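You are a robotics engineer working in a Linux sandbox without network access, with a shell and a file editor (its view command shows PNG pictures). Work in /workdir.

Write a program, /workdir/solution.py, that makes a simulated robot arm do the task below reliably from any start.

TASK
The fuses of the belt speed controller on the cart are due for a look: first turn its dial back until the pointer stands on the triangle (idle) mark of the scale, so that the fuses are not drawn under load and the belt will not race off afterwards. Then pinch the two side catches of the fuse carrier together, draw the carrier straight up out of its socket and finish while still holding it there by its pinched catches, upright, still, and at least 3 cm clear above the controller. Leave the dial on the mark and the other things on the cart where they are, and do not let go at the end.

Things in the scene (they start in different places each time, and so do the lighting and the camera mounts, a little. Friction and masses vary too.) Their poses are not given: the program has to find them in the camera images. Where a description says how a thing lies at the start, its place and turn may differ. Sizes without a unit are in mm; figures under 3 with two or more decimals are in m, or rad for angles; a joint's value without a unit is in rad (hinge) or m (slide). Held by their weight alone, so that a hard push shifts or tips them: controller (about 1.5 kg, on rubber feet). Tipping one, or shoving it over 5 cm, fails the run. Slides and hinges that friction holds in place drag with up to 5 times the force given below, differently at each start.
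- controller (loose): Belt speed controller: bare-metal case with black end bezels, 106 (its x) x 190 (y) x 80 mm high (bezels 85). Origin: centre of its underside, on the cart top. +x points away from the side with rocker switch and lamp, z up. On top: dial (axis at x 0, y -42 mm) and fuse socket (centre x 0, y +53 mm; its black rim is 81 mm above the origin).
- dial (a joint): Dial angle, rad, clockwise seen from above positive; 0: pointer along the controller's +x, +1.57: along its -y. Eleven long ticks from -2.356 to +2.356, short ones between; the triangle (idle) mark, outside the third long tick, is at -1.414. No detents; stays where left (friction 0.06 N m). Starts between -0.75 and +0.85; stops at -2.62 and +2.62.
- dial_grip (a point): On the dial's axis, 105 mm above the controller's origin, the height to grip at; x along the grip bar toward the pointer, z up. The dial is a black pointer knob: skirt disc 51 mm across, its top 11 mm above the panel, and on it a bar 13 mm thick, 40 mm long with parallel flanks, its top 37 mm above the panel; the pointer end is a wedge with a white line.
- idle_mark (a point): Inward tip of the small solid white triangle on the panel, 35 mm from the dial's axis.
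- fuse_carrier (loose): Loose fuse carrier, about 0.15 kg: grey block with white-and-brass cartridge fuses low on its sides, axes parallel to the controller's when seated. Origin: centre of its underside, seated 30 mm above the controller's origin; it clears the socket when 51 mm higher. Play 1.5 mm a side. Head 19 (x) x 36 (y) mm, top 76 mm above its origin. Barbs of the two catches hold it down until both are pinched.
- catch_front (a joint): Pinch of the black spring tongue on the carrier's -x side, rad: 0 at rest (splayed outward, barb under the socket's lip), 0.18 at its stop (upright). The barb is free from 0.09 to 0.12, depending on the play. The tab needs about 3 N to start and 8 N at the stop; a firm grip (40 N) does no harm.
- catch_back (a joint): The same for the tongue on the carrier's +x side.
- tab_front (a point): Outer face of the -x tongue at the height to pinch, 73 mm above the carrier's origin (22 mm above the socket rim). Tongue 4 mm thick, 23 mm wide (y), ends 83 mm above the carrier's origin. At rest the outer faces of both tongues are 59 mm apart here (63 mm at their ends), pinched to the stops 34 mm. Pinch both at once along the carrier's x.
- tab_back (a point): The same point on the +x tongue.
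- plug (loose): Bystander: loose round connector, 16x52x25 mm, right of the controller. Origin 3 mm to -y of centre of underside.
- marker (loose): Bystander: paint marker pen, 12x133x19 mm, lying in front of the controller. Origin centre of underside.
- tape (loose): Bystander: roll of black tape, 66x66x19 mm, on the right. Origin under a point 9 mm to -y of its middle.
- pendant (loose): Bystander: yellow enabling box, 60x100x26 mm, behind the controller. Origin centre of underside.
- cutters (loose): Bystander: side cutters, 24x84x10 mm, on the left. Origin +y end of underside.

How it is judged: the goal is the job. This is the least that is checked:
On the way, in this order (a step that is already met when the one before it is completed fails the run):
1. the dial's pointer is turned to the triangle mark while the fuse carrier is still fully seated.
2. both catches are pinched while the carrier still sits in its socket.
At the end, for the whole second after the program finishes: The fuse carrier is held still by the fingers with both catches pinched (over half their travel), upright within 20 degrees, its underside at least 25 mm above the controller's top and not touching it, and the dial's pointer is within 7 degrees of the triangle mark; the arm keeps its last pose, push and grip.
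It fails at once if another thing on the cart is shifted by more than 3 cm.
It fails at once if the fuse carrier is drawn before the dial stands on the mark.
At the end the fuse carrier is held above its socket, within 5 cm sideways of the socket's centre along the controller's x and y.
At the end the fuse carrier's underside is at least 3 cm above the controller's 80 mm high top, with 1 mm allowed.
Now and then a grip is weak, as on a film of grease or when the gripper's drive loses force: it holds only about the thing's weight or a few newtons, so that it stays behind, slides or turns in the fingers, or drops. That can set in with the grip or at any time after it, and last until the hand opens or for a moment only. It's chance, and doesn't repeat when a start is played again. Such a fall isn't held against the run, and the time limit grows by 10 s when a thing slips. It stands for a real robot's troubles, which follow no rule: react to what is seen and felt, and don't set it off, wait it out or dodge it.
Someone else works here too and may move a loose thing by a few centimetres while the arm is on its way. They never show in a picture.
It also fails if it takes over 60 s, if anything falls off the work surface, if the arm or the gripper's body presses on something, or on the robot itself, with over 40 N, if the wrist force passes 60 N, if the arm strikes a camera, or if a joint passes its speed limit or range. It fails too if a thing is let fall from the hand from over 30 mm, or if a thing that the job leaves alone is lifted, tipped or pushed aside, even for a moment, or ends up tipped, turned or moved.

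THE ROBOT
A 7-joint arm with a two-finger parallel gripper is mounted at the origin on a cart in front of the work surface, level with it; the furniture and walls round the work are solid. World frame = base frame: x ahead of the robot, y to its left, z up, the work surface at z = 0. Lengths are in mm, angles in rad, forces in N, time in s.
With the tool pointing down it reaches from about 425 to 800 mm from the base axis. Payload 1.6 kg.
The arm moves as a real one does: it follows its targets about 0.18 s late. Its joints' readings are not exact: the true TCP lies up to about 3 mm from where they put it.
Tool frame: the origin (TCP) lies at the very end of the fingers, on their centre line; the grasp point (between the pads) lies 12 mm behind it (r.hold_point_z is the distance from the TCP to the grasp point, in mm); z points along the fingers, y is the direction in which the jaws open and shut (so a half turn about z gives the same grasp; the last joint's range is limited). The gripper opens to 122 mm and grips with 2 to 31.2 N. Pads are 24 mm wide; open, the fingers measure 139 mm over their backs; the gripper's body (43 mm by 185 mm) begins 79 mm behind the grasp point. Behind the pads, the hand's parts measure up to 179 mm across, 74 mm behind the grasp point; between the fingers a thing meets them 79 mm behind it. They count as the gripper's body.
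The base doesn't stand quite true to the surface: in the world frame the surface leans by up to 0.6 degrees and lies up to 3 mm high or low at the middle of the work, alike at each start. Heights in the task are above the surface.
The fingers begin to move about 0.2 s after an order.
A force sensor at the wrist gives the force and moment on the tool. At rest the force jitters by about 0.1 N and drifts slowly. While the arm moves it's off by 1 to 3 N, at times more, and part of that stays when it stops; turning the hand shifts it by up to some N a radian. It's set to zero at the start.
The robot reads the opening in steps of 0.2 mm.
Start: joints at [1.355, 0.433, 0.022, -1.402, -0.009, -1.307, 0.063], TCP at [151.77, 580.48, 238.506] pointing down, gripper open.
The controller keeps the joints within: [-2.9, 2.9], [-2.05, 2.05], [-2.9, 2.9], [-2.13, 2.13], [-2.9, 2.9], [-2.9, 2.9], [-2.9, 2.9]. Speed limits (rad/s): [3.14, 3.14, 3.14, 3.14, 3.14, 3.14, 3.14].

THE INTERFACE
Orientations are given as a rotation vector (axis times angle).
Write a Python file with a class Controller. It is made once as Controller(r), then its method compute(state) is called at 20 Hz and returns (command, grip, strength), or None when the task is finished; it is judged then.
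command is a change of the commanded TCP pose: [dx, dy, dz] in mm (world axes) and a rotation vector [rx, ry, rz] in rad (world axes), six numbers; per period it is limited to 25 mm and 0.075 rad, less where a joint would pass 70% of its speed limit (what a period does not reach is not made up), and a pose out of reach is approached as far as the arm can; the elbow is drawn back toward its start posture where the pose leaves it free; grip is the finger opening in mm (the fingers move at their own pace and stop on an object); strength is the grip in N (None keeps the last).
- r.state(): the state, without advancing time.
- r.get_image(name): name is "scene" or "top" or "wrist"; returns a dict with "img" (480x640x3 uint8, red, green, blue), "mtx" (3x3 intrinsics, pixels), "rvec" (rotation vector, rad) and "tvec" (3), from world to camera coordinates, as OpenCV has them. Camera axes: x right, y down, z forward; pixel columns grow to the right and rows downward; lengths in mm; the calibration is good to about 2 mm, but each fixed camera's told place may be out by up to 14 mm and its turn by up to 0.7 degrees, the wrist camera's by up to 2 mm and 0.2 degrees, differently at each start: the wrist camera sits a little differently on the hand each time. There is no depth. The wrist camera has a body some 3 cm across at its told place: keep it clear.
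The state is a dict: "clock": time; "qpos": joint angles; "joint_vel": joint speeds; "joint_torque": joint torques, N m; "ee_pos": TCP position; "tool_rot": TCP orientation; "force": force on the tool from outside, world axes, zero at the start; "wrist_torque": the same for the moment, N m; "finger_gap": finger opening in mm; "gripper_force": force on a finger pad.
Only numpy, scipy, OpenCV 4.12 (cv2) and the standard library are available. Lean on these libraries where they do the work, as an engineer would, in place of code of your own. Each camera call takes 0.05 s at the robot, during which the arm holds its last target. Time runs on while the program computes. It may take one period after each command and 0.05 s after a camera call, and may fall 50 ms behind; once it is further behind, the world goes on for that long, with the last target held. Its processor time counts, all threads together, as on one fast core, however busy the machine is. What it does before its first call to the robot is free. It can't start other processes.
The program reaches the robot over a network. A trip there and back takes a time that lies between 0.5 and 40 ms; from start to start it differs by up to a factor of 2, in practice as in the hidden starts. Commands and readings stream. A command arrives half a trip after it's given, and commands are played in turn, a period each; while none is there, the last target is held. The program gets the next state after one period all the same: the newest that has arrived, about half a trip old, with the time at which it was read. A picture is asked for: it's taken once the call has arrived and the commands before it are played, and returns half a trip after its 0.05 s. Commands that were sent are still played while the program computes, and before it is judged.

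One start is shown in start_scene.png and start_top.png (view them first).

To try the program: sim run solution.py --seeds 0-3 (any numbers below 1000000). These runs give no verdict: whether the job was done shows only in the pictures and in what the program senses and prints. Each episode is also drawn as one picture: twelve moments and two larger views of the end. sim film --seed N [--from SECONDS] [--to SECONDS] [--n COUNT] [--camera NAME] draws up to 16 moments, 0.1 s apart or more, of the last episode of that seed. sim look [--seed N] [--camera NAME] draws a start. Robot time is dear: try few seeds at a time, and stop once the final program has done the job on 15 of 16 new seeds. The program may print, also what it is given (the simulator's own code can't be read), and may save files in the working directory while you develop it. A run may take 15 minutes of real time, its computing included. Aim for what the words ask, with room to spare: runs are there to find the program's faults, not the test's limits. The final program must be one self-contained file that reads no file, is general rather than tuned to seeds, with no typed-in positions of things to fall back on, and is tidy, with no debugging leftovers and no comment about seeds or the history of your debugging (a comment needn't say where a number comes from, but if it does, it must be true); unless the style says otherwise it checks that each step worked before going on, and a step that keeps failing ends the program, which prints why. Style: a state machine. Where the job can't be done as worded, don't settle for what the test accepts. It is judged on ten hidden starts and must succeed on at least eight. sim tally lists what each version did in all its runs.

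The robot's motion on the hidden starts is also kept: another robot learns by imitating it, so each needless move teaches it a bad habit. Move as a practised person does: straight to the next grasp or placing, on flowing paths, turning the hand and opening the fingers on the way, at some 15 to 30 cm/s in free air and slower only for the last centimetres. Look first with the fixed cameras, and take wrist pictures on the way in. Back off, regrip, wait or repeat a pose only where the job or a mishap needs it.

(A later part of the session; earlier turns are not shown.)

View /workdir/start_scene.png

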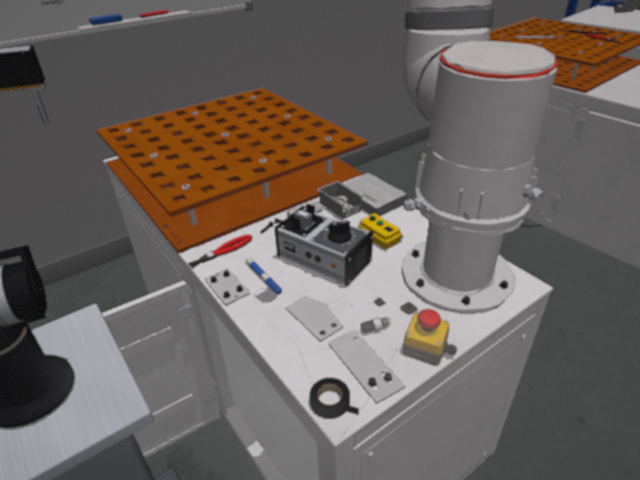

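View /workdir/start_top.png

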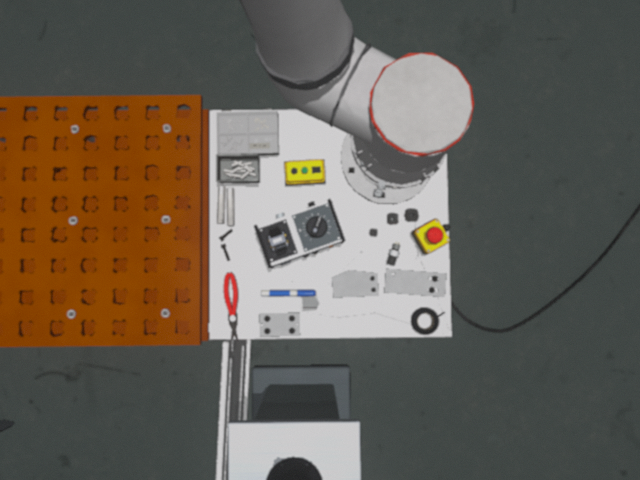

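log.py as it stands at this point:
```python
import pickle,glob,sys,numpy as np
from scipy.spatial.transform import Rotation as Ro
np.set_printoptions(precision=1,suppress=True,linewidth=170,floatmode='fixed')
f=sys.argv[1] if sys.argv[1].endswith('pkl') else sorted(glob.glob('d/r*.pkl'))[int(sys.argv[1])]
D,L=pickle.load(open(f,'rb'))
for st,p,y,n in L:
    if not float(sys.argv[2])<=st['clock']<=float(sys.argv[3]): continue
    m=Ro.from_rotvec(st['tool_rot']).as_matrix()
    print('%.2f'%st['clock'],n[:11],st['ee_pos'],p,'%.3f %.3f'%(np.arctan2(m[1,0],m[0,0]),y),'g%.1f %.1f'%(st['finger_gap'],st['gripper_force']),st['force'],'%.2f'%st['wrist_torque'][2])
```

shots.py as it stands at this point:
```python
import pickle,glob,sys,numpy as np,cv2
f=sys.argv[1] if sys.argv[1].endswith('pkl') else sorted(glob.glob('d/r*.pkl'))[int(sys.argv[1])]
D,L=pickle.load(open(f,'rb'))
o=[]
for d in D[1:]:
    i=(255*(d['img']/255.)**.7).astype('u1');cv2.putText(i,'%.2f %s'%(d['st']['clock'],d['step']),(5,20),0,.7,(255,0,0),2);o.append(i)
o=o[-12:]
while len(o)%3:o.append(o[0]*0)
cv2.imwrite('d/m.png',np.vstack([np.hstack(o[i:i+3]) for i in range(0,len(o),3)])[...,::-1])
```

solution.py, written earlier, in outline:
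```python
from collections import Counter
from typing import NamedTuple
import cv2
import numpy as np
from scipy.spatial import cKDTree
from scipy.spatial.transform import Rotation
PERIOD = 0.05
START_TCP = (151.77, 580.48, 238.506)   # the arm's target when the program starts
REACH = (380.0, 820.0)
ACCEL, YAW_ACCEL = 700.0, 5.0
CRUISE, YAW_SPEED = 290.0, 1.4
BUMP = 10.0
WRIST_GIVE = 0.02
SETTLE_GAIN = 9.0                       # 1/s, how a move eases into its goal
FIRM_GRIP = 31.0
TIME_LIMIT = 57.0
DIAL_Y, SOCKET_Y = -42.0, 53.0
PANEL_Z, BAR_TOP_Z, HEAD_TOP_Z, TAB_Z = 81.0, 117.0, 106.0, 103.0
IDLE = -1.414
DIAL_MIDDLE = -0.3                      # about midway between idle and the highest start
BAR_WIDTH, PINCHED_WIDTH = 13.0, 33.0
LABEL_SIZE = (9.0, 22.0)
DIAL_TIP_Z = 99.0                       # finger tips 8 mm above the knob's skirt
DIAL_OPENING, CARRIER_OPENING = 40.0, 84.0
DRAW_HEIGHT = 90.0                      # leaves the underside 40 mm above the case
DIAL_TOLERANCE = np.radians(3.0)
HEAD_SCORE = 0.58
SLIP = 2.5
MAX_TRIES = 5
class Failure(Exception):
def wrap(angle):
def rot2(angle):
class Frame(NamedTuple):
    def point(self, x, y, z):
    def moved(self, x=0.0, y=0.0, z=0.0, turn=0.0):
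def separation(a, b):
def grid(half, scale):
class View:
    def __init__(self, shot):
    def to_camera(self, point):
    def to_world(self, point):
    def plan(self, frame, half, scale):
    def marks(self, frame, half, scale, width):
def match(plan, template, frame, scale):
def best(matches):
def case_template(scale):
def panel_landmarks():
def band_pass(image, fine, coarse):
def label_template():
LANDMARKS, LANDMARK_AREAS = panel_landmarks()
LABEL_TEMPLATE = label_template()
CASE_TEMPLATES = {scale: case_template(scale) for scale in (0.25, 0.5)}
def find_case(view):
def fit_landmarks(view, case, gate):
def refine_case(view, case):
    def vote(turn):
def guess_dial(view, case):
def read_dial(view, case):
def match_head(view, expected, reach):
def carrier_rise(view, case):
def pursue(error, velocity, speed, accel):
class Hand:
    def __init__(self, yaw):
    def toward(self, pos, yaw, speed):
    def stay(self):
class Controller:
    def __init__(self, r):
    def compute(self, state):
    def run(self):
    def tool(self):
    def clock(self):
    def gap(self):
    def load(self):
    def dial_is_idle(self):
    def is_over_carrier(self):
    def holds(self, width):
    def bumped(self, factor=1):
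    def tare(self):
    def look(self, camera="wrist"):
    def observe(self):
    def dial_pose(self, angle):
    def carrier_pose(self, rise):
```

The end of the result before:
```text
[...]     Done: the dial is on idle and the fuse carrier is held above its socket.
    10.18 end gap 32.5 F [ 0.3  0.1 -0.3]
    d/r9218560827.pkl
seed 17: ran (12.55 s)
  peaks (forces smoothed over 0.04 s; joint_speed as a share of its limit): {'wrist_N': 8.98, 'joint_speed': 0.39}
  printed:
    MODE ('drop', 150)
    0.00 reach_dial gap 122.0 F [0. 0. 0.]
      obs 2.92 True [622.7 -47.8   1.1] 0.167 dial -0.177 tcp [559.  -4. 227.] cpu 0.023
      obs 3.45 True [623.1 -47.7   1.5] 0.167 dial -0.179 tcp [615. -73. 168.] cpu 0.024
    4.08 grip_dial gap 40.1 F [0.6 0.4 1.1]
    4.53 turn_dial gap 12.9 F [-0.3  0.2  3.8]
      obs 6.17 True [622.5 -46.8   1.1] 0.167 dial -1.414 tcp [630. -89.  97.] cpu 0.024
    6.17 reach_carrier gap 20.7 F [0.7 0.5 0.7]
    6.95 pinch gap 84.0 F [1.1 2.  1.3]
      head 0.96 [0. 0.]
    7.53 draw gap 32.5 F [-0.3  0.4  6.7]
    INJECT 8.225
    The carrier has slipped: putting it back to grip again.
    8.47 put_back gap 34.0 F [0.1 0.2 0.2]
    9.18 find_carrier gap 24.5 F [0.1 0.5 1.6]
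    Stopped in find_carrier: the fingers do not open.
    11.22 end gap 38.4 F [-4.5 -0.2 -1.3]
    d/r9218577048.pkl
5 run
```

```bash
cd /workdir; python3 log.py d/r9218557858.pkl 2.9 5.1; echo; python3 log.py d/r9218567223.pkl 7.6 9.6; echo;  python3 log.py d/r9218577048.pkl 8.1 10; python3 shots.py d/r9218567223.pkl; sim film --seed 17 --from 8.2 --to 10 --n 12 --camera wrist;  sim film --seed 15 --from 7.7 --to 9.5 --n 12 --camera wrist
```

```text
2.92 reach_dial [579.8  14.1 228.7] [620.6 -36.5 200.7] 0.867 0.873 g40.1 0.0 [0.5 0.0 1.7] 0.00
2.97 reach_dial [588.1   3.3 224.2] [627.4 -44.3 194.2] 0.867 0.886 g40.1 0.0 [-0.9  0.7  2.0] 0.00
3.11 reach_dial [607.7 -26.4 207.4] [635.3 -52.3 189.0] 0.859 0.911 g40.1 0.0 [ 1.2 -0.0 -0.0] -0.00
3.16 reach_dial [610.2 -36.3 203.6] [644.1 -60.0 185.3] 0.854 0.948 g40.1 0.0 [ 0.7 -0.9  1.1] -0.02
3.21 reach_dial [613.4 -39.1 201.3] [653.0 -66.4 182.0] 0.863 0.973 g40.1 0.0 [-1.9 -0.9  2.8] 0.00
3.26 reach_dial [620.7 -40.1 197.5] [660.9 -72.1 177.6] 0.879 0.987 g40.1 0.0 [0.4 0.2 1.7] 0.01
3.31 reach_dial [627.9 -41.8 193.0] [667.6 -76.9 172.1] 0.901 0.995 g40.1 0.0 [0.6 1.1 2.4] 0.01
3.36 reach_dial [634.9 -44.3 188.9] [673.1 -80.8 165.9] 0.928 0.999 g40.1 0.0 [-0.4  2.3  1.9] 0.01
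3.41 reach_dial [643.5 -51.2 184.8] [677.5 -84.0 159.6] 0.949 1.001 g40.1 0.0 [0.6 1.1 1.8] -0.01
3.46 reach_dial [651.8 -59.3 180.4] [681.0 -86.5 153.3] 0.963 1.002 g40.1 0.0 [ 0.5 -0.2  1.9] -0.01
3.51 reach_dial [659.3 -67.0 175.6] [683.8 -88.5 147.4] 0.973 1.003 g40.1 0.0 [1.9 0.1 1.7] -0.00
3.56 reach_dial [664.4 -74.5 170.0] [685.9 -90.0 142.1] 0.978 1.004 g40.1 0.0 [0.5 0.6 1.8] -0.01
3.61 reach_dial [667.3 -80.0 164.4] [687.4 -91.1 137.3] 0.988 1.004 g40.1 0.0 [-0.7  2.2  1.3] 0.01
3.66 reach_dial [668.7 -77.6 158.4] [688.3 -91.8 134.1] 0.981 1.004 g40.1 0.0 [-9.6  6.1  2.6] -0.15
3.71 reach_dial [677.9 -74.0 152.0] [687.9 -92.0 132.1] 1.017 0.992 g40.1 0.0 [-0.3  2.7  2.2] 0.13
3.84 reach_dial [682.6 -70.7 140.0] [686.3 -92.0 131.2] 1.031 0.967 g40.1 0.0 [-6.0  9.9  3.5] 0.21
3.89 reach_dial [684.4 -70.1 136.6] [683.5 -91.6 131.6] 1.037 0.931 g40.1 0.0 [-4.8 10.0  3.6] 0.33
3.94 reach_dial [685.5 -69.7 134.8] [679.5 -90.8 133.3] 1.040 0.908 g40.1 0.0 [-4.3 10.7  3.3] 0.37
3.99 reach_dial [686.7 -69.2 133.7] [674.2 -89.6 136.0] 1.036 0.897 g40.1 0.0 [-3.4 10.4  2.7] 0.48
4.04 reach_dial [688.0 -68.6 133.0] [667.4 -87.9 139.4] 1.029 0.892 g40.1 0.0 [-0.1 10.6  1.5] 0.65
4.09 reach_dial [687.6 -68.2 132.2] [660.9 -86.2 141.1] 0.991 0.890 g40.1 0.0 [-4.6 15.7  7.1] 0.09
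4.14 reach_dial [683.2 -69.2 129.6] [655.2 -84.8 141.2] 0.984 0.889 g40.1 0.0 [-2.5  8.7  1.1] 0.49
4.19 reach_dial [679.1 -70.1 127.4] [650.6 -83.6 140.0] 0.951 0.888 g40.1 0.0 [-0.6  4.1 -0.6] 0.07
4.24 reach_dial [672.7 -73.5 127.9] [647.5 -82.7 137.8] 0.939 0.888 g40.1 0.0 [-2.3  4.5  0.8] 0.18
4.29 reach_dial [668.1 -77.5 130.4] [645.1 -82.1 134.1] 0.913 0.888 g40.1 0.0 [ 0.4 -0.2  1.4] -0.02
4.43 reach_dial [655.6 -85.1 133.0] [643.8 -81.8 129.0] 0.886 0.889 g40.1 0.0 [0.5 1.1 1.0] 0.00
4.48 reach_dial [651.0 -87.1 132.8] [644.0 -81.9 122.9] 0.882 0.889 g40.1 0.0 [-0.9 -0.8  1.8] 0.01
4.53 reach_dial [649.4 -86.6 132.6] [645.4 -82.3 117.1] 0.880 0.889 g40.1 0.0 [ 0.3 -0.2  2.0] -0.00
4.58 reach_dial [648.1 -85.0 131.5] [646.3 -82.6 112.1] 0.881 0.889 g40.1 0.0 [0.3 0.6 2.3] 0.01
4.63 reach_dial [646.4 -84.0 129.0] [647.0 -82.8 107.8] 0.883 0.889 g40.1 0.0 [-0.7  0.2  2.1] -0.00
4.68 reach_dial [645.8 -83.0 125.5] [647.5 -82.9 104.6] 0.884 0.889 g40.1 0.0 [ 0.1 -0.4  1.2] 0.00
4.73 reach_dial [645.6 -81.8 122.8] [647.8 -83.0 102.7] 0.886 0.889 g40.1 0.0 [-0.1  0.4  1.2] -0.01
4.78 reach_dial [646.7 -81.1 121.3] [647.9 -83.0 101.5] 0.888 0.889 g40.1 0.0 [-0.2  0.4  2.2] -0.00
4.83 reach_dial [648.1 -80.5 118.6] [648.0 -83.1 100.8] 0.889 0.889 g40.1 0.0 [0.1 0.0 1.6] 0.00
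4.88 reach_dial [648.4 -79.7 114.6] [648.1 -83.1 100.4] 0.890 0.889 g40.1 0.0 [0.2 0.6 1.4] -0.02
4.93 reach_dial [648.1 -79.2 111.0] [648.1 -83.1 100.2] 0.891 0.889 g40.1 0.0 [0.2 0.5 1.3] 0.01
4.98 reach_dial [648.3 -79.1 108.2] [648.1 -83.1 100.1] 0.892 0.889 g40.1 0.0 [-0.2  0.1  1.4] 0.01
5.03 grip_dial [648.6 -79.2 106.1] [648.1 -83.1 100.0] 0.892 0.889 g40.1 0.0 [-0.0  0.2  1.5] 0.00
5.08 grip_dial [648.6 -79.6 104.5] [648.1 -83.1  99.9] 0.891 0.889 g40.1 0.0 [0.5 0.2 1.5] -0.01

7.61 draw [596.7  13.4  95.4] [597.2  13.5 121.0] 1.584 1.589 g32.5 31.0 [1.4 0.1 0.4] -0.00
7.66 draw [596.3  13.4  96.4] [597.2  13.5 127.5] 1.587 1.589 g32.5 31.0 [ 2.5  0.2 -1.7] 0.06
7.71 draw [596.3  13.4 100.6] [597.2  13.5 134.0] 1.586 1.589 g32.5 31.0 [ 2.8 -0.2 -1.6] 0.06
7.76 draw [596.3  13.3 106.6] [597.2  13.5 140.5] 1.586 1.589 g32.5 31.0 [ 2.1 -0.4 -0.9] 0.04
7.81 draw [596.3  13.2 113.0] [597.2  13.5 147.0] 1.585 1.589 g32.5 31.0 [ 2.0 -0.3 -0.3] 0.04
7.86 put_back [595.9  13.0 119.5] [597.3  13.5 151.8] 1.583 1.589 g47.9 3.2 [ 1.7 -1.2 -0.1] 0.01
7.91 put_back [594.5  12.9 126.2] [597.3  13.5 154.8] 1.584 1.589 g58.5 3.4 [ 0.3 -0.5 -0.3] 0.01
7.96 put_back [594.5  12.9 132.5] [597.3  13.5 156.0] 1.584 1.589 g58.3 3.0 [-0.2  0.1 -0.8] -0.00
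8.01 put_back [595.0  12.9 138.9] [597.3  13.5 155.5] 1.584 1.589 g60.2 2.9 [-0.3  0.3 -0.1] 0.01
8.06 put_back [595.7  13.0 144.7] [597.3  13.5 153.3] 1.585 1.589 g58.9 3.1 [0.1 0.4 1.3] 0.01
8.11 put_back [596.3  13.1 149.2] [597.3  13.5 149.3] 1.585 1.589 g59.7 3.0 [-0.3  0.6  0.5] -0.01
8.16 put_back [596.7  13.3 151.9] [597.3  13.5 144.3] 1.585 1.589 g59.5 3.0 [0.0 0.1 1.3] -0.00
8.21 put_back [596.8  13.4 152.9] [597.3  13.5 139.3] 1.585 1.589 g59.5 3.0 [ 0.2 -0.0  1.0] 0.02
8.26 put_back [596.8  13.4 152.5] [597.3  13.5 134.3] 1.585 1.589 g59.5 3.0 [0.2 0.1 0.1] 0.01
8.31 put_back [596.7  13.5 152.5] [597.3  13.5 129.3] 1.585 1.589 g59.3 3.0 [-1.1  0.3  0.1] 0.00
8.36 put_back [598.9  13.5 152.6] [597.3  13.5 124.3] 1.586 1.589 g59.5 3.0 [-0.6  0.1  1.0] 0.01
8.41 put_back [601.7  13.6 150.5] [597.3  13.5 119.3] 1.586 1.589 g59.5 3.0 [-0.2 -0.1  1.2] 0.00
8.46 put_back [601.9  13.9 145.9] [597.3  13.5 114.3] 1.585 1.589 g60.8 2.5 [1.0 0.5 5.3] 0.00
8.51 put_back [597.3  13.7 141.7] [597.3  13.5 109.3] 1.585 1.589 g60.4 3.1 [-4.7 -0.1  8.3] 0.01
8.56 put_back [597.7  13.4 136.2] [597.3  13.5 104.3] 1.586 1.589 g61.4 3.0 [-2.2  0.3  6.9] 0.02
8.61 put_back [598.9  13.0 131.2] [597.4  13.5 100.1] 1.586 1.589 g60.8 2.9 [-1.4  0.6  7.1] 0.03
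8.66 find_carrie [599.5  12.7 127.2] [597.4  13.4  97.7] 1.585 1.589 g60.6 6.4 [-1.7  0.5 12.5] 0.00
8.71 find_carrie [603.2  12.6 126.2] [597.6  13.4  97.1] 1.581 1.589 g53.4 9.1 [-0.7  1.1 16.9] 0.01
8.76 find_carrie [610.2  12.5 125.6] [597.9  13.3  98.2] 1.578 1.589 g33.8 21.6 [ 1.2  1.5 28.3] -0.02
8.81 find_carrie [610.3  12.5 125.5] [598.2  13.2 101.1] 1.580 1.589 g33.1 41.0 [-4.1  1.2 28.8] 0.00
8.86 find_carrie [610.4  12.5 125.4] [598.5  13.1 105.7] 1.579 1.589 g33.1 41.8 [-6.9  1.6 36.8] 0.01
8.91 find_carrie [610.4  12.5 125.3] [598.8  12.9 112.0] 1.579 1.589 g34.0 28.4 [-7.4  1.5 33.5] 0.02
8.96 find_carrie [611.4  12.3 124.9] [599.1  12.8 117.9] 1.579 1.589 g39.9 17.3 [-5.7  1.6 33.7] 0.01
9.01 find_carrie [612.1  12.0 123.8] [599.3  12.8 122.1] 1.580 1.589 g48.3 13.3 [-2.1  1.3 28.7] -0.01
9.06 find_carrie [610.1  11.8 122.2] [599.4  12.7 124.5] 1.581 1.589 g57.6 15.7 [-2.2  1.2 27.5] 0.01
9.11 find_carrie [605.9  11.9 117.8] [599.5  12.7 125.7] 1.582 1.589 g67.3 0.0 [ 1.5 -1.3  2.8] -0.00
9.16 find_carrie [597.6  12.9 115.1] [599.5  12.7 126.4] 1.576 1.589 g76.8 0.0 [-2.5  1.6 -1.2] -0.01
9.21 find_carrie [598.4  11.3 119.4] [599.5  12.6 128.8] 1.578 1.589 g81.5 0.2 [-1.2  0.1  3.8] -0.00
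9.34 find_carrie [596.0  10.2 120.0] [599.5  12.6 133.0] 1.579 1.589 g83.8 0.2 [-1.0  0.4  0.9] -0.00
9.39 find_carrie [597.4  10.1 121.2] [599.4  12.5 138.9] 1.580 1.589 g84.0 0.4 [-0.3  0.3  2.3] 0.00
9.44 find_carrie [597.4  10.2 121.8] [599.3  12.3 146.6] 1.581 1.589 g84.0 0.2 [-0.3 -0.1  1.0] 0.02
9.49 find_carrie [597.4  10.5 123.6] [599.2  12.1 156.0] 1.581 1.589 g84.0 0.2 [-0.5  0.1  1.0] 0.01
9.54 find_carrie [597.6  10.6 127.1] [599.0  11.9 166.2] 1.582 1.589 g84.0 0.2 [-0.3  0.3  0.9] 0.02
9.59 find_carrie [598.0  10.8 132.4] [598.9  11.8 175.2] 1.583 1.589 g84.0 0.2 [-0.6 -0.1  0.6] 0.00

8.12 draw [612.8   4.1 139.2] [613.8   4.6 171.3] 1.733 1.737 g32.5 30.9 [ 0.6 -0.1 -0.1] -0.01
8.18 draw [613.0   4.2 145.9] [613.8   4.6 176.8] 1.733 1.737 g32.5 30.9 [ 0.7 -0.3 -0.3] 0.01
8.22 draw [613.2   4.3 152.6] [613.8   4.6 180.6] 1.733 1.737 g32.5 30.9 [ 0.1 -0.2 -0.5] 0.00
8.28 draw [613.4   4.4 159.2] [613.8   4.6 182.5] 1.734 1.737 g32.5 30.9 [0.3 0.1 0.2] -0.01
8.32 draw [613.6   4.5 165.5] [613.7   4.6 183.4] 1.734 1.737 g32.5 30.9 [-0.2 -0.0 -0.1] -0.00
8.38 draw [613.8   4.5 171.2] [613.7   4.6 183.9] 1.734 1.737 g32.5 30.9 [ 0.3 -0.4 -0.1] 0.00
8.43 draw [614.0   4.5 175.7] [613.7   4.6 184.2] 1.734 1.737 g32.5 30.9 [-0.2 -0.4 -0.4] 0.00
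8.47 put_back [614.0   4.6 178.8] [613.7   4.6 182.7] 1.734 1.737 g34.0 8.6 [0.1 0.2 0.2] -0.00
8.53 put_back [613.8   4.6 180.8] [613.7   4.6 179.5] 1.734 1.737 g40.7 5.6 [ 0.4  0.3 -0.0] -0.00
8.57 put_back [613.3   4.6 181.9] [613.7   4.6 174.5] 1.734 1.737 g49.2 4.3 [-0.0 -0.0 -0.0] 0.01
8.62 put_back [612.9   4.5 182.2] [613.7   4.6 169.5] 1.734 1.737 g58.7 2.9 [ 0.1 -0.1  0.2] -0.00
8.68 put_back [612.6   4.4 182.3] [613.7   4.6 164.5] 1.734 1.737 g65.9 0.0 [0.2 0.2 1.4] -0.00
8.72 put_back [613.8   4.3 182.8] [613.7   4.6 159.5] 1.734 1.737 g68.6 0.0 [-0.4  0.7  2.1] 0.01
8.78 put_back [617.0   4.5 182.3] [613.7   4.6 154.5] 1.734 1.737 g69.5 0.0 [0.0 0.2 2.4] 0.00
8.82 put_back [618.6   4.5 180.5] [613.7   4.6 149.5] 1.734 1.737 g69.9 0.0 [0.3 0.5 3.1] 0.01
8.88 put_back [617.7   4.6 176.1] [613.7   4.6 144.5] 1.734 1.737 g69.9 0.0 [0.4 0.7 2.8] 0.01
8.93 put_back [616.0   4.6 170.1] [613.7   4.6 139.5] 1.734 1.737 g68.6 0.0 [-0.2 -0.4  2.1] 0.00
8.97 put_back [614.2   4.6 163.9] [613.7   4.6 134.5] 1.734 1.737 g62.1 0.0 [-0.9  0.1  2.1] -0.00
9.03 put_back [614.4   4.5 157.9] [613.7   4.6 129.5] 1.734 1.737 g53.4 0.0 [ 0.5 -0.8  1.9] -0.00
9.07 put_back [614.4   4.6 152.0] [613.7   4.6 124.5] 1.734 1.737 g44.1 0.0 [ 0.6 -0.6  2.1] -0.01
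9.12 put_back [614.1   4.6 146.1] [613.7   4.6 119.5] 1.734 1.737 g34.4 0.0 [ 0.5 -0.2  2.2] 0.01
9.18 find_carrie [613.9   4.6 140.4] [613.8   4.6 116.3] 1.734 1.737 g24.5 0.0 [0.1 0.5 1.6] 0.02
9.22 find_carrie [613.9   4.6 134.9] [613.8   4.6 114.8] 1.734 1.737 g14.8 0.0 [0.5 0.5 1.7] 0.03
9.28 find_carrie [613.8   4.6 129.5] [613.8   4.6 115.0] 1.734 1.737 g5.9 0.0 [0.3 0.2 1.6] -0.00
9.32 find_carrie [613.6   4.7 124.7] [613.8   4.6 117.0] 1.734 1.737 g2.1 0.0 [0.6 0.1 1.5] 0.00
9.38 find_carrie [613.5   4.7 120.9] [613.9   4.6 120.8] 1.734 1.737 g0.8 0.0 [0.3 0.1 1.7] 0.02
9.43 find_carrie [613.4   4.7 118.5] [613.9   4.6 126.3] 1.734 1.737 g1.9 0.0 [-0.1 -0.2  1.8] 0.00
9.47 find_carrie [615.3   4.9 118.0] [613.9   4.6 131.9] 1.734 1.737 g8.4 0.0 [0.2 0.1 2.3] -0.01
9.53 find_carrie [615.6   5.0 118.4] [613.9   4.6 135.9] 1.735 1.737 g17.1 0.0 [1.3 0.1 2.4] 0.02
9.57 find_carrie [611.4   4.7 117.9] [613.9   4.6 138.0] 1.735 1.737 g26.4 0.0 [ 0.2 -0.3  2.3] 0.01
9.62 find_carrie [610.4   4.7 118.1] [613.9   4.6 139.1] 1.734 1.737 g36.1 2.3 [ 0.4 -0.0 -0.5] -0.02
9.68 find_carrie [611.7   4.9 120.0] [613.9   4.6 139.7] 1.734 1.737 g38.4 30.2 [ 1.2 -0.4 -1.2] -0.01
9.72 find_carrie [610.7   4.8 123.3] [613.9   4.6 140.0] 1.734 1.737 g38.4 30.2 [-0.5  0.1 -0.8] -0.01
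9.78 find_carrie [610.3   4.6 127.2] [613.9   4.6 140.2] 1.735 1.737 g38.4 30.2 [-0.1  0.1 -0.1] 0.01
9.82 find_carrie [611.0   4.4 130.6] [613.9   4.6 140.3] 1.734 1.737 g38.4 30.2 [ 0.0 -0.5  0.3] -0.01
9.88 find_carrie [611.9   4.4 133.3] [613.9   4.6 140.3] 1.734 1.737 g38.4 30.2 [ 0.1 -0.2  0.4] -0.01
9.93 find_carrie [612.1   4.4 135.2] [613.9   4.6 140.4] 1.734 1.737 g38.4 30.2 [ 0.3 -0.0  0.2] 0.02
9.97 find_carrie [612.1   4.5 136.6] [613.9   4.6 140.4] 1.734 1.737 g38.4 30.3 [ 0.1  0.1 -0.0] 0.01
picture: /workdir/pics/part_0_17.png
picture: /workdir/pics/part_1_15.png
```

View /workdir/pics/part_0_17.png

View /workdir/pics/part_1_15.png

View /workdir/d/m.png

```bash
cd /workdir; sim film --seed 14 --from 3.5 --to 4.2 --n 4 --camera top; sim film --seed 14 --from 3.5 --to 4.2 --n 4 --camera scene
```

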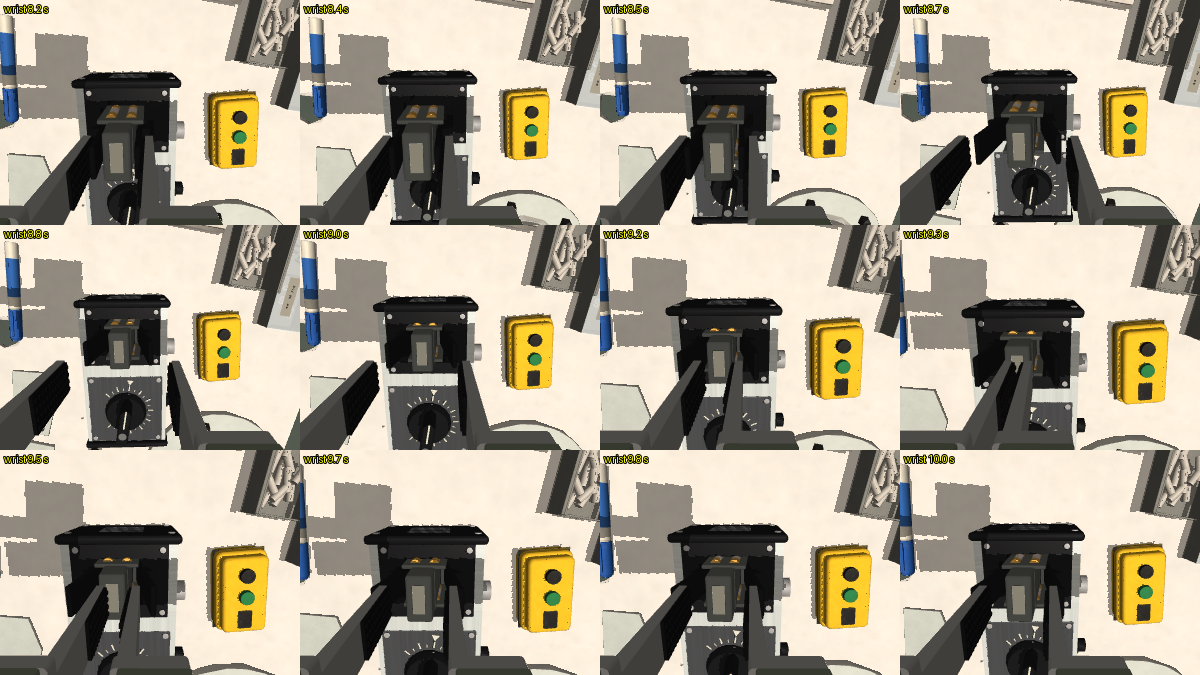

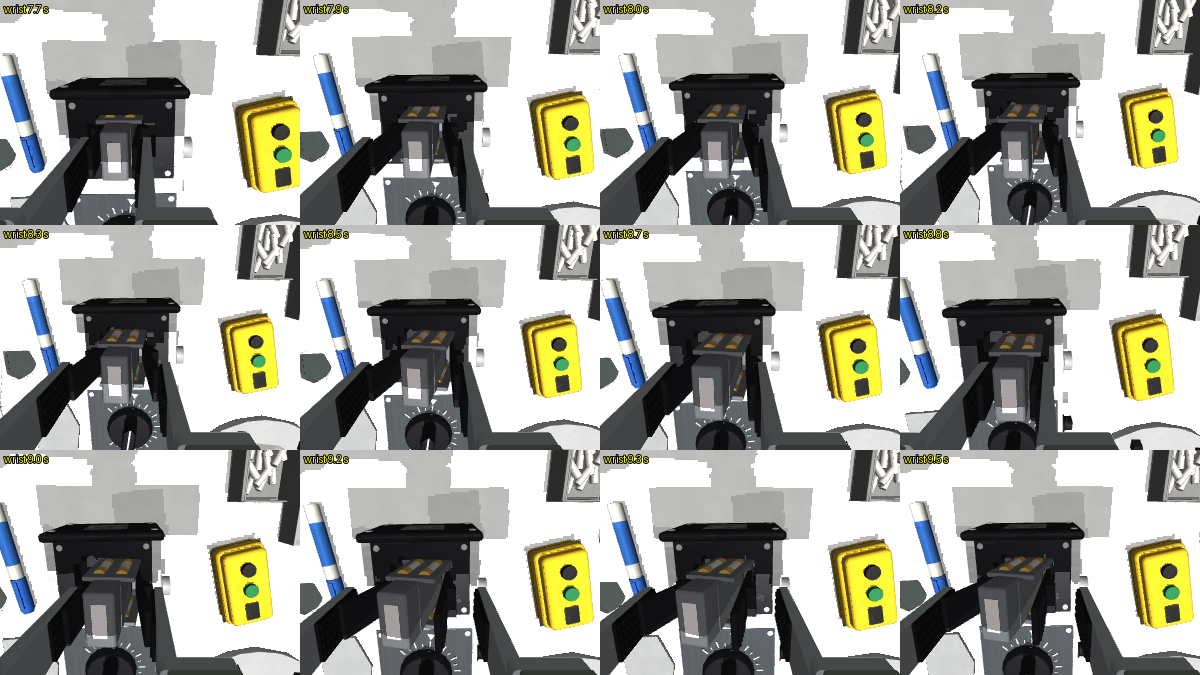

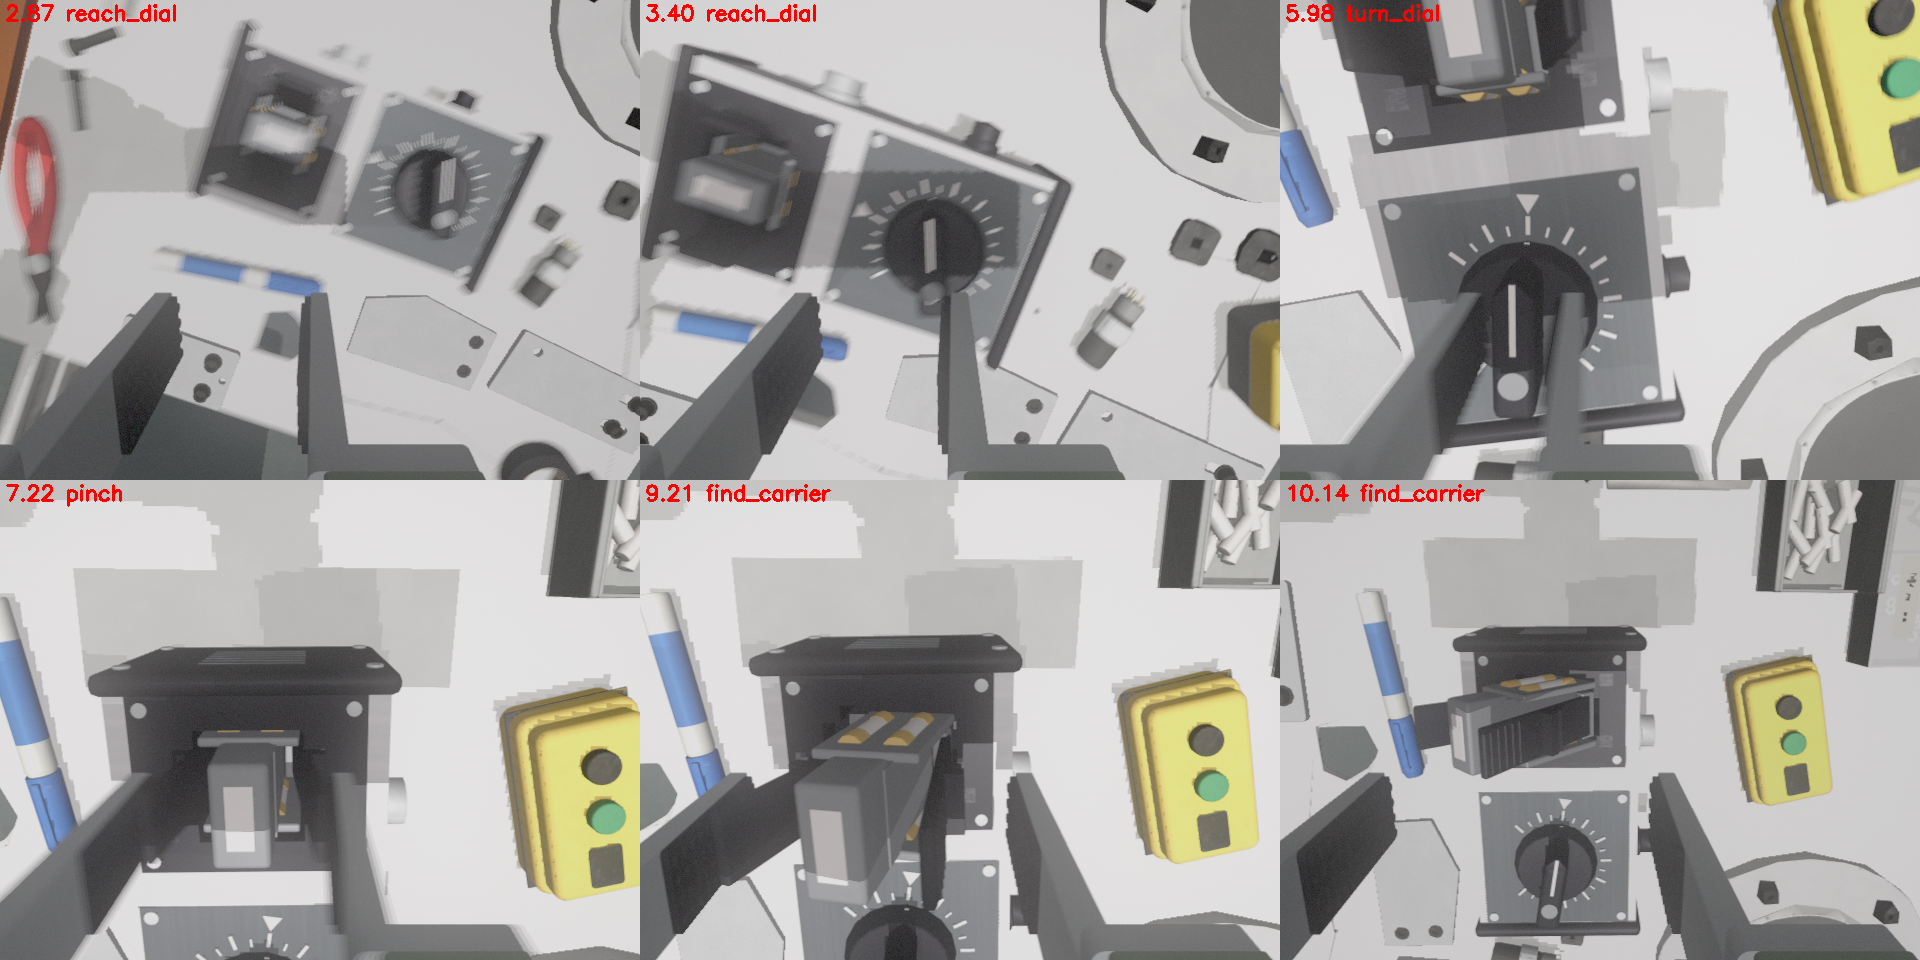

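```text
picture: /workdir/pics/part_2_14.png
picture: /workdir/pics/part_3_14.png
```

View /workdir/pics/part_2_14.png

View /workdir/pics/part_3_14.png

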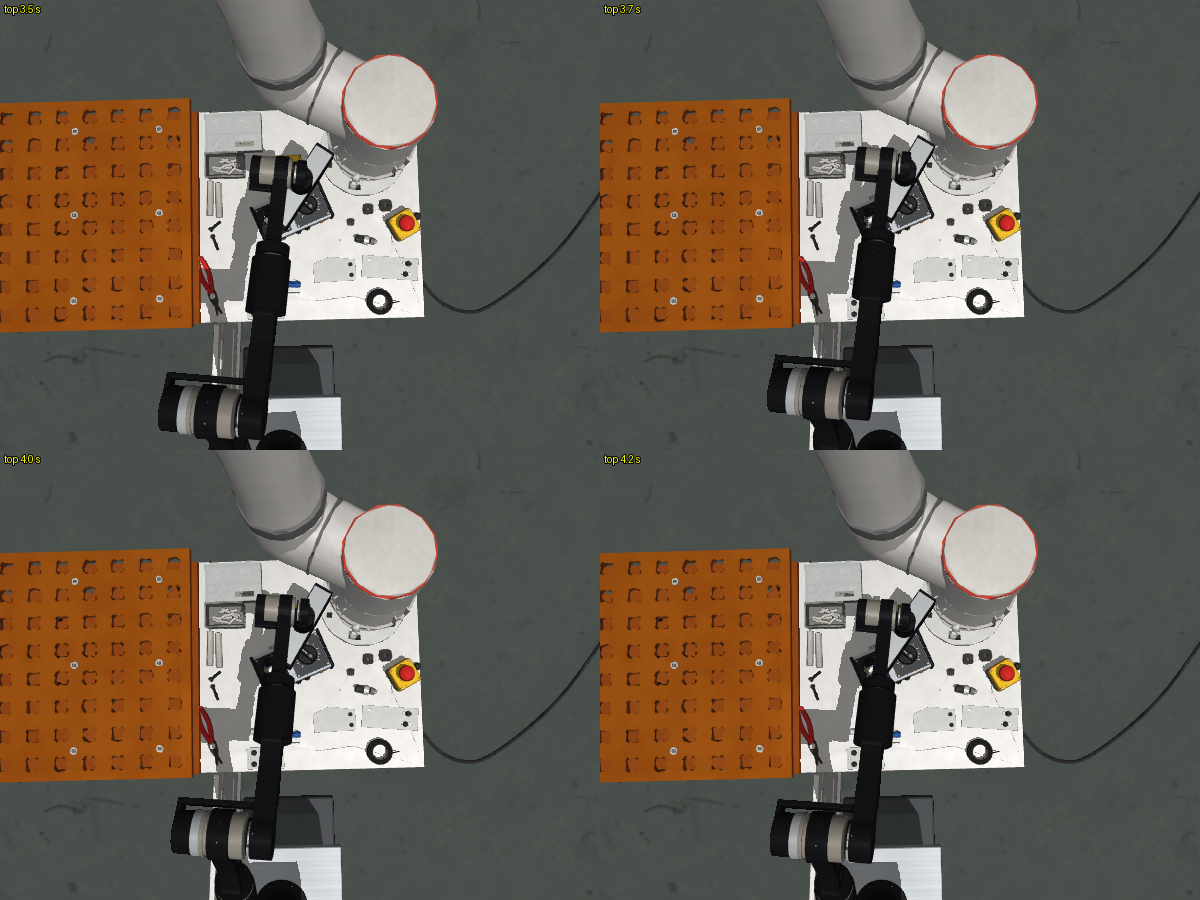

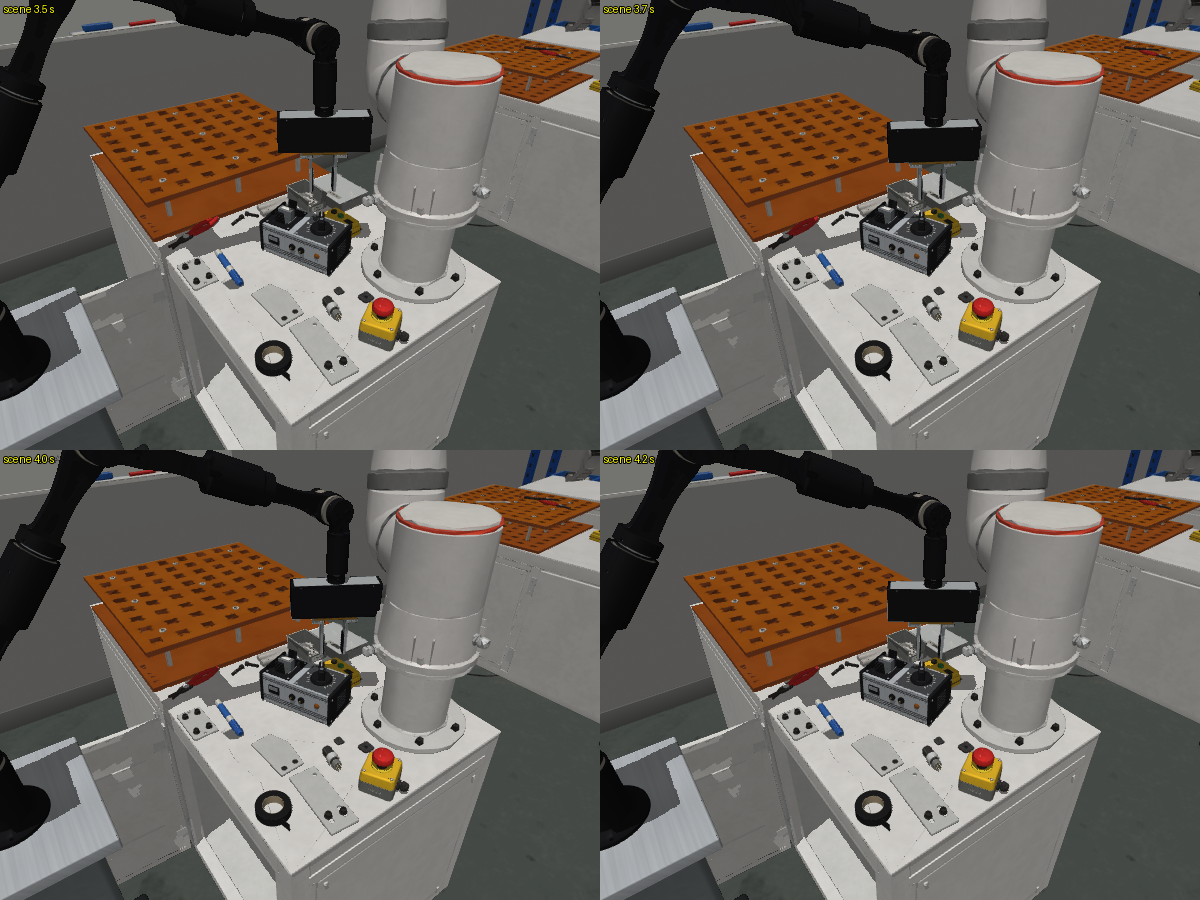

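```bash
cd /workdir; mkdir -p d/looks; for s in $(seq 100 179); do p=$(sim look --seed $s --camera top | sed 's/picture: //'); mv $p d/looks/$s.png; done
cat > an2.py <<'E'
import pickle,glob
from solution import *
np.set_printoptions(precision=1,suppress=True)
D,L=pickle.load(open('d/r9218557858.pkl','rb'))
ref=D[0];v0=View(ref);c0=find_case(v0);true=Frame(np.array([632.1,-44.3,0]),.391)
print(c0)
F=Frame(np.array([700.,-200,10]),0)
T=v0.plan(F,(60,80),1)
cv2.imwrite('d/m.png',cv2.resize(v0.plan(F,(200,200),1).clip(0,255).astype('u1'),None,fx=2,fy=2))
R=[]
for f in sorted(glob.glob('d/looks/*.png')):
  v=View(dict(ref,img=cv2.imread(f)[...,::-1].copy()))
  c=find_case(v)
  if c is None: print(f,'NONE');continue
  sc,m=match(v.plan(F,(120,140),1),T,F,1)
  off=m.origin-F.origin+c0.origin-true.origin
  d=c.point(0,-42,0)-off
  R.append((np.hypot(d[0]-779,d[1]+237),int(f[-7:-4]),*d[:2],*(c.origin-off)[:2],np.degrees(c.yaw),np.degrees(guess_dial(v,c)),sc*100))
R=np.array(sorted(R));print(R[:16]);print(R.min(0),R.max(0))
E
python3 an2.py
```

```text
Frame(origin=array([630.6, -31.4,   0. ]), yaw=np.float64(0.3839724354387525))
[[ 207.9  167.   648.9  -74.8  647.5  -32.9    2.    29.2   88.7]
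 [ 208.2  160.   644.6  -78.   633.   -37.6   16.    -0.1   87.2]
 [ 208.6  136.   665.5  -62.   661.1  -20.2    6.     2.5   82.8]
 [ 210.1  146.   648.5  -72.3  641.2  -30.9   10.    48.9   82.8]
 [ 210.4  130.   616.9 -102.9  609.6  -61.5   10.    11.1   87.7]
 [ 210.5  111.   644.8  -74.8  631.8  -34.8   18.   -22.4   80.2]
 [ 211.7  103.   653.5  -66.5  639.1  -27.1   20.   -38.7   86.8]
 [ 213.6  162.   643.3  -72.   630.4  -32.    18.    18.2   82.9]
 [ 214.9  132.   597.  -122.8  582.6  -83.3   20.   -23.7   75.9]
 [ 216.5  144.   595.  -122.8  593.5  -80.9    2.    33.5   84.9]
 [ 218.9  139.   601.5 -108.9  601.5  -66.9    0.    44.5   81.1]
 [ 218.9  158.   617.8  -89.   609.   -47.9   12.    14.6   91.1]
 [ 219.2  141.   600.6 -109.7  597.7  -67.8    4.    -9.2   84.4]
 [ 219.3  150.   621.1  -84.8  615.3  -43.2    8.   -29.9   92.4]
 [ 219.5  117.   619.8  -85.9  615.4  -44.2    6.   -38.6   90. ]
 [ 219.7  177.   601.3 -107.8  592.6  -66.7   12.     0.3   89.2]]
[ 207.9  100.   572.2 -122.8  562.2  -83.3    0.   -40.2   50.2] [301.2 179.  665.5 -10.1 661.1  29.3  26.   48.9  93.7]
```

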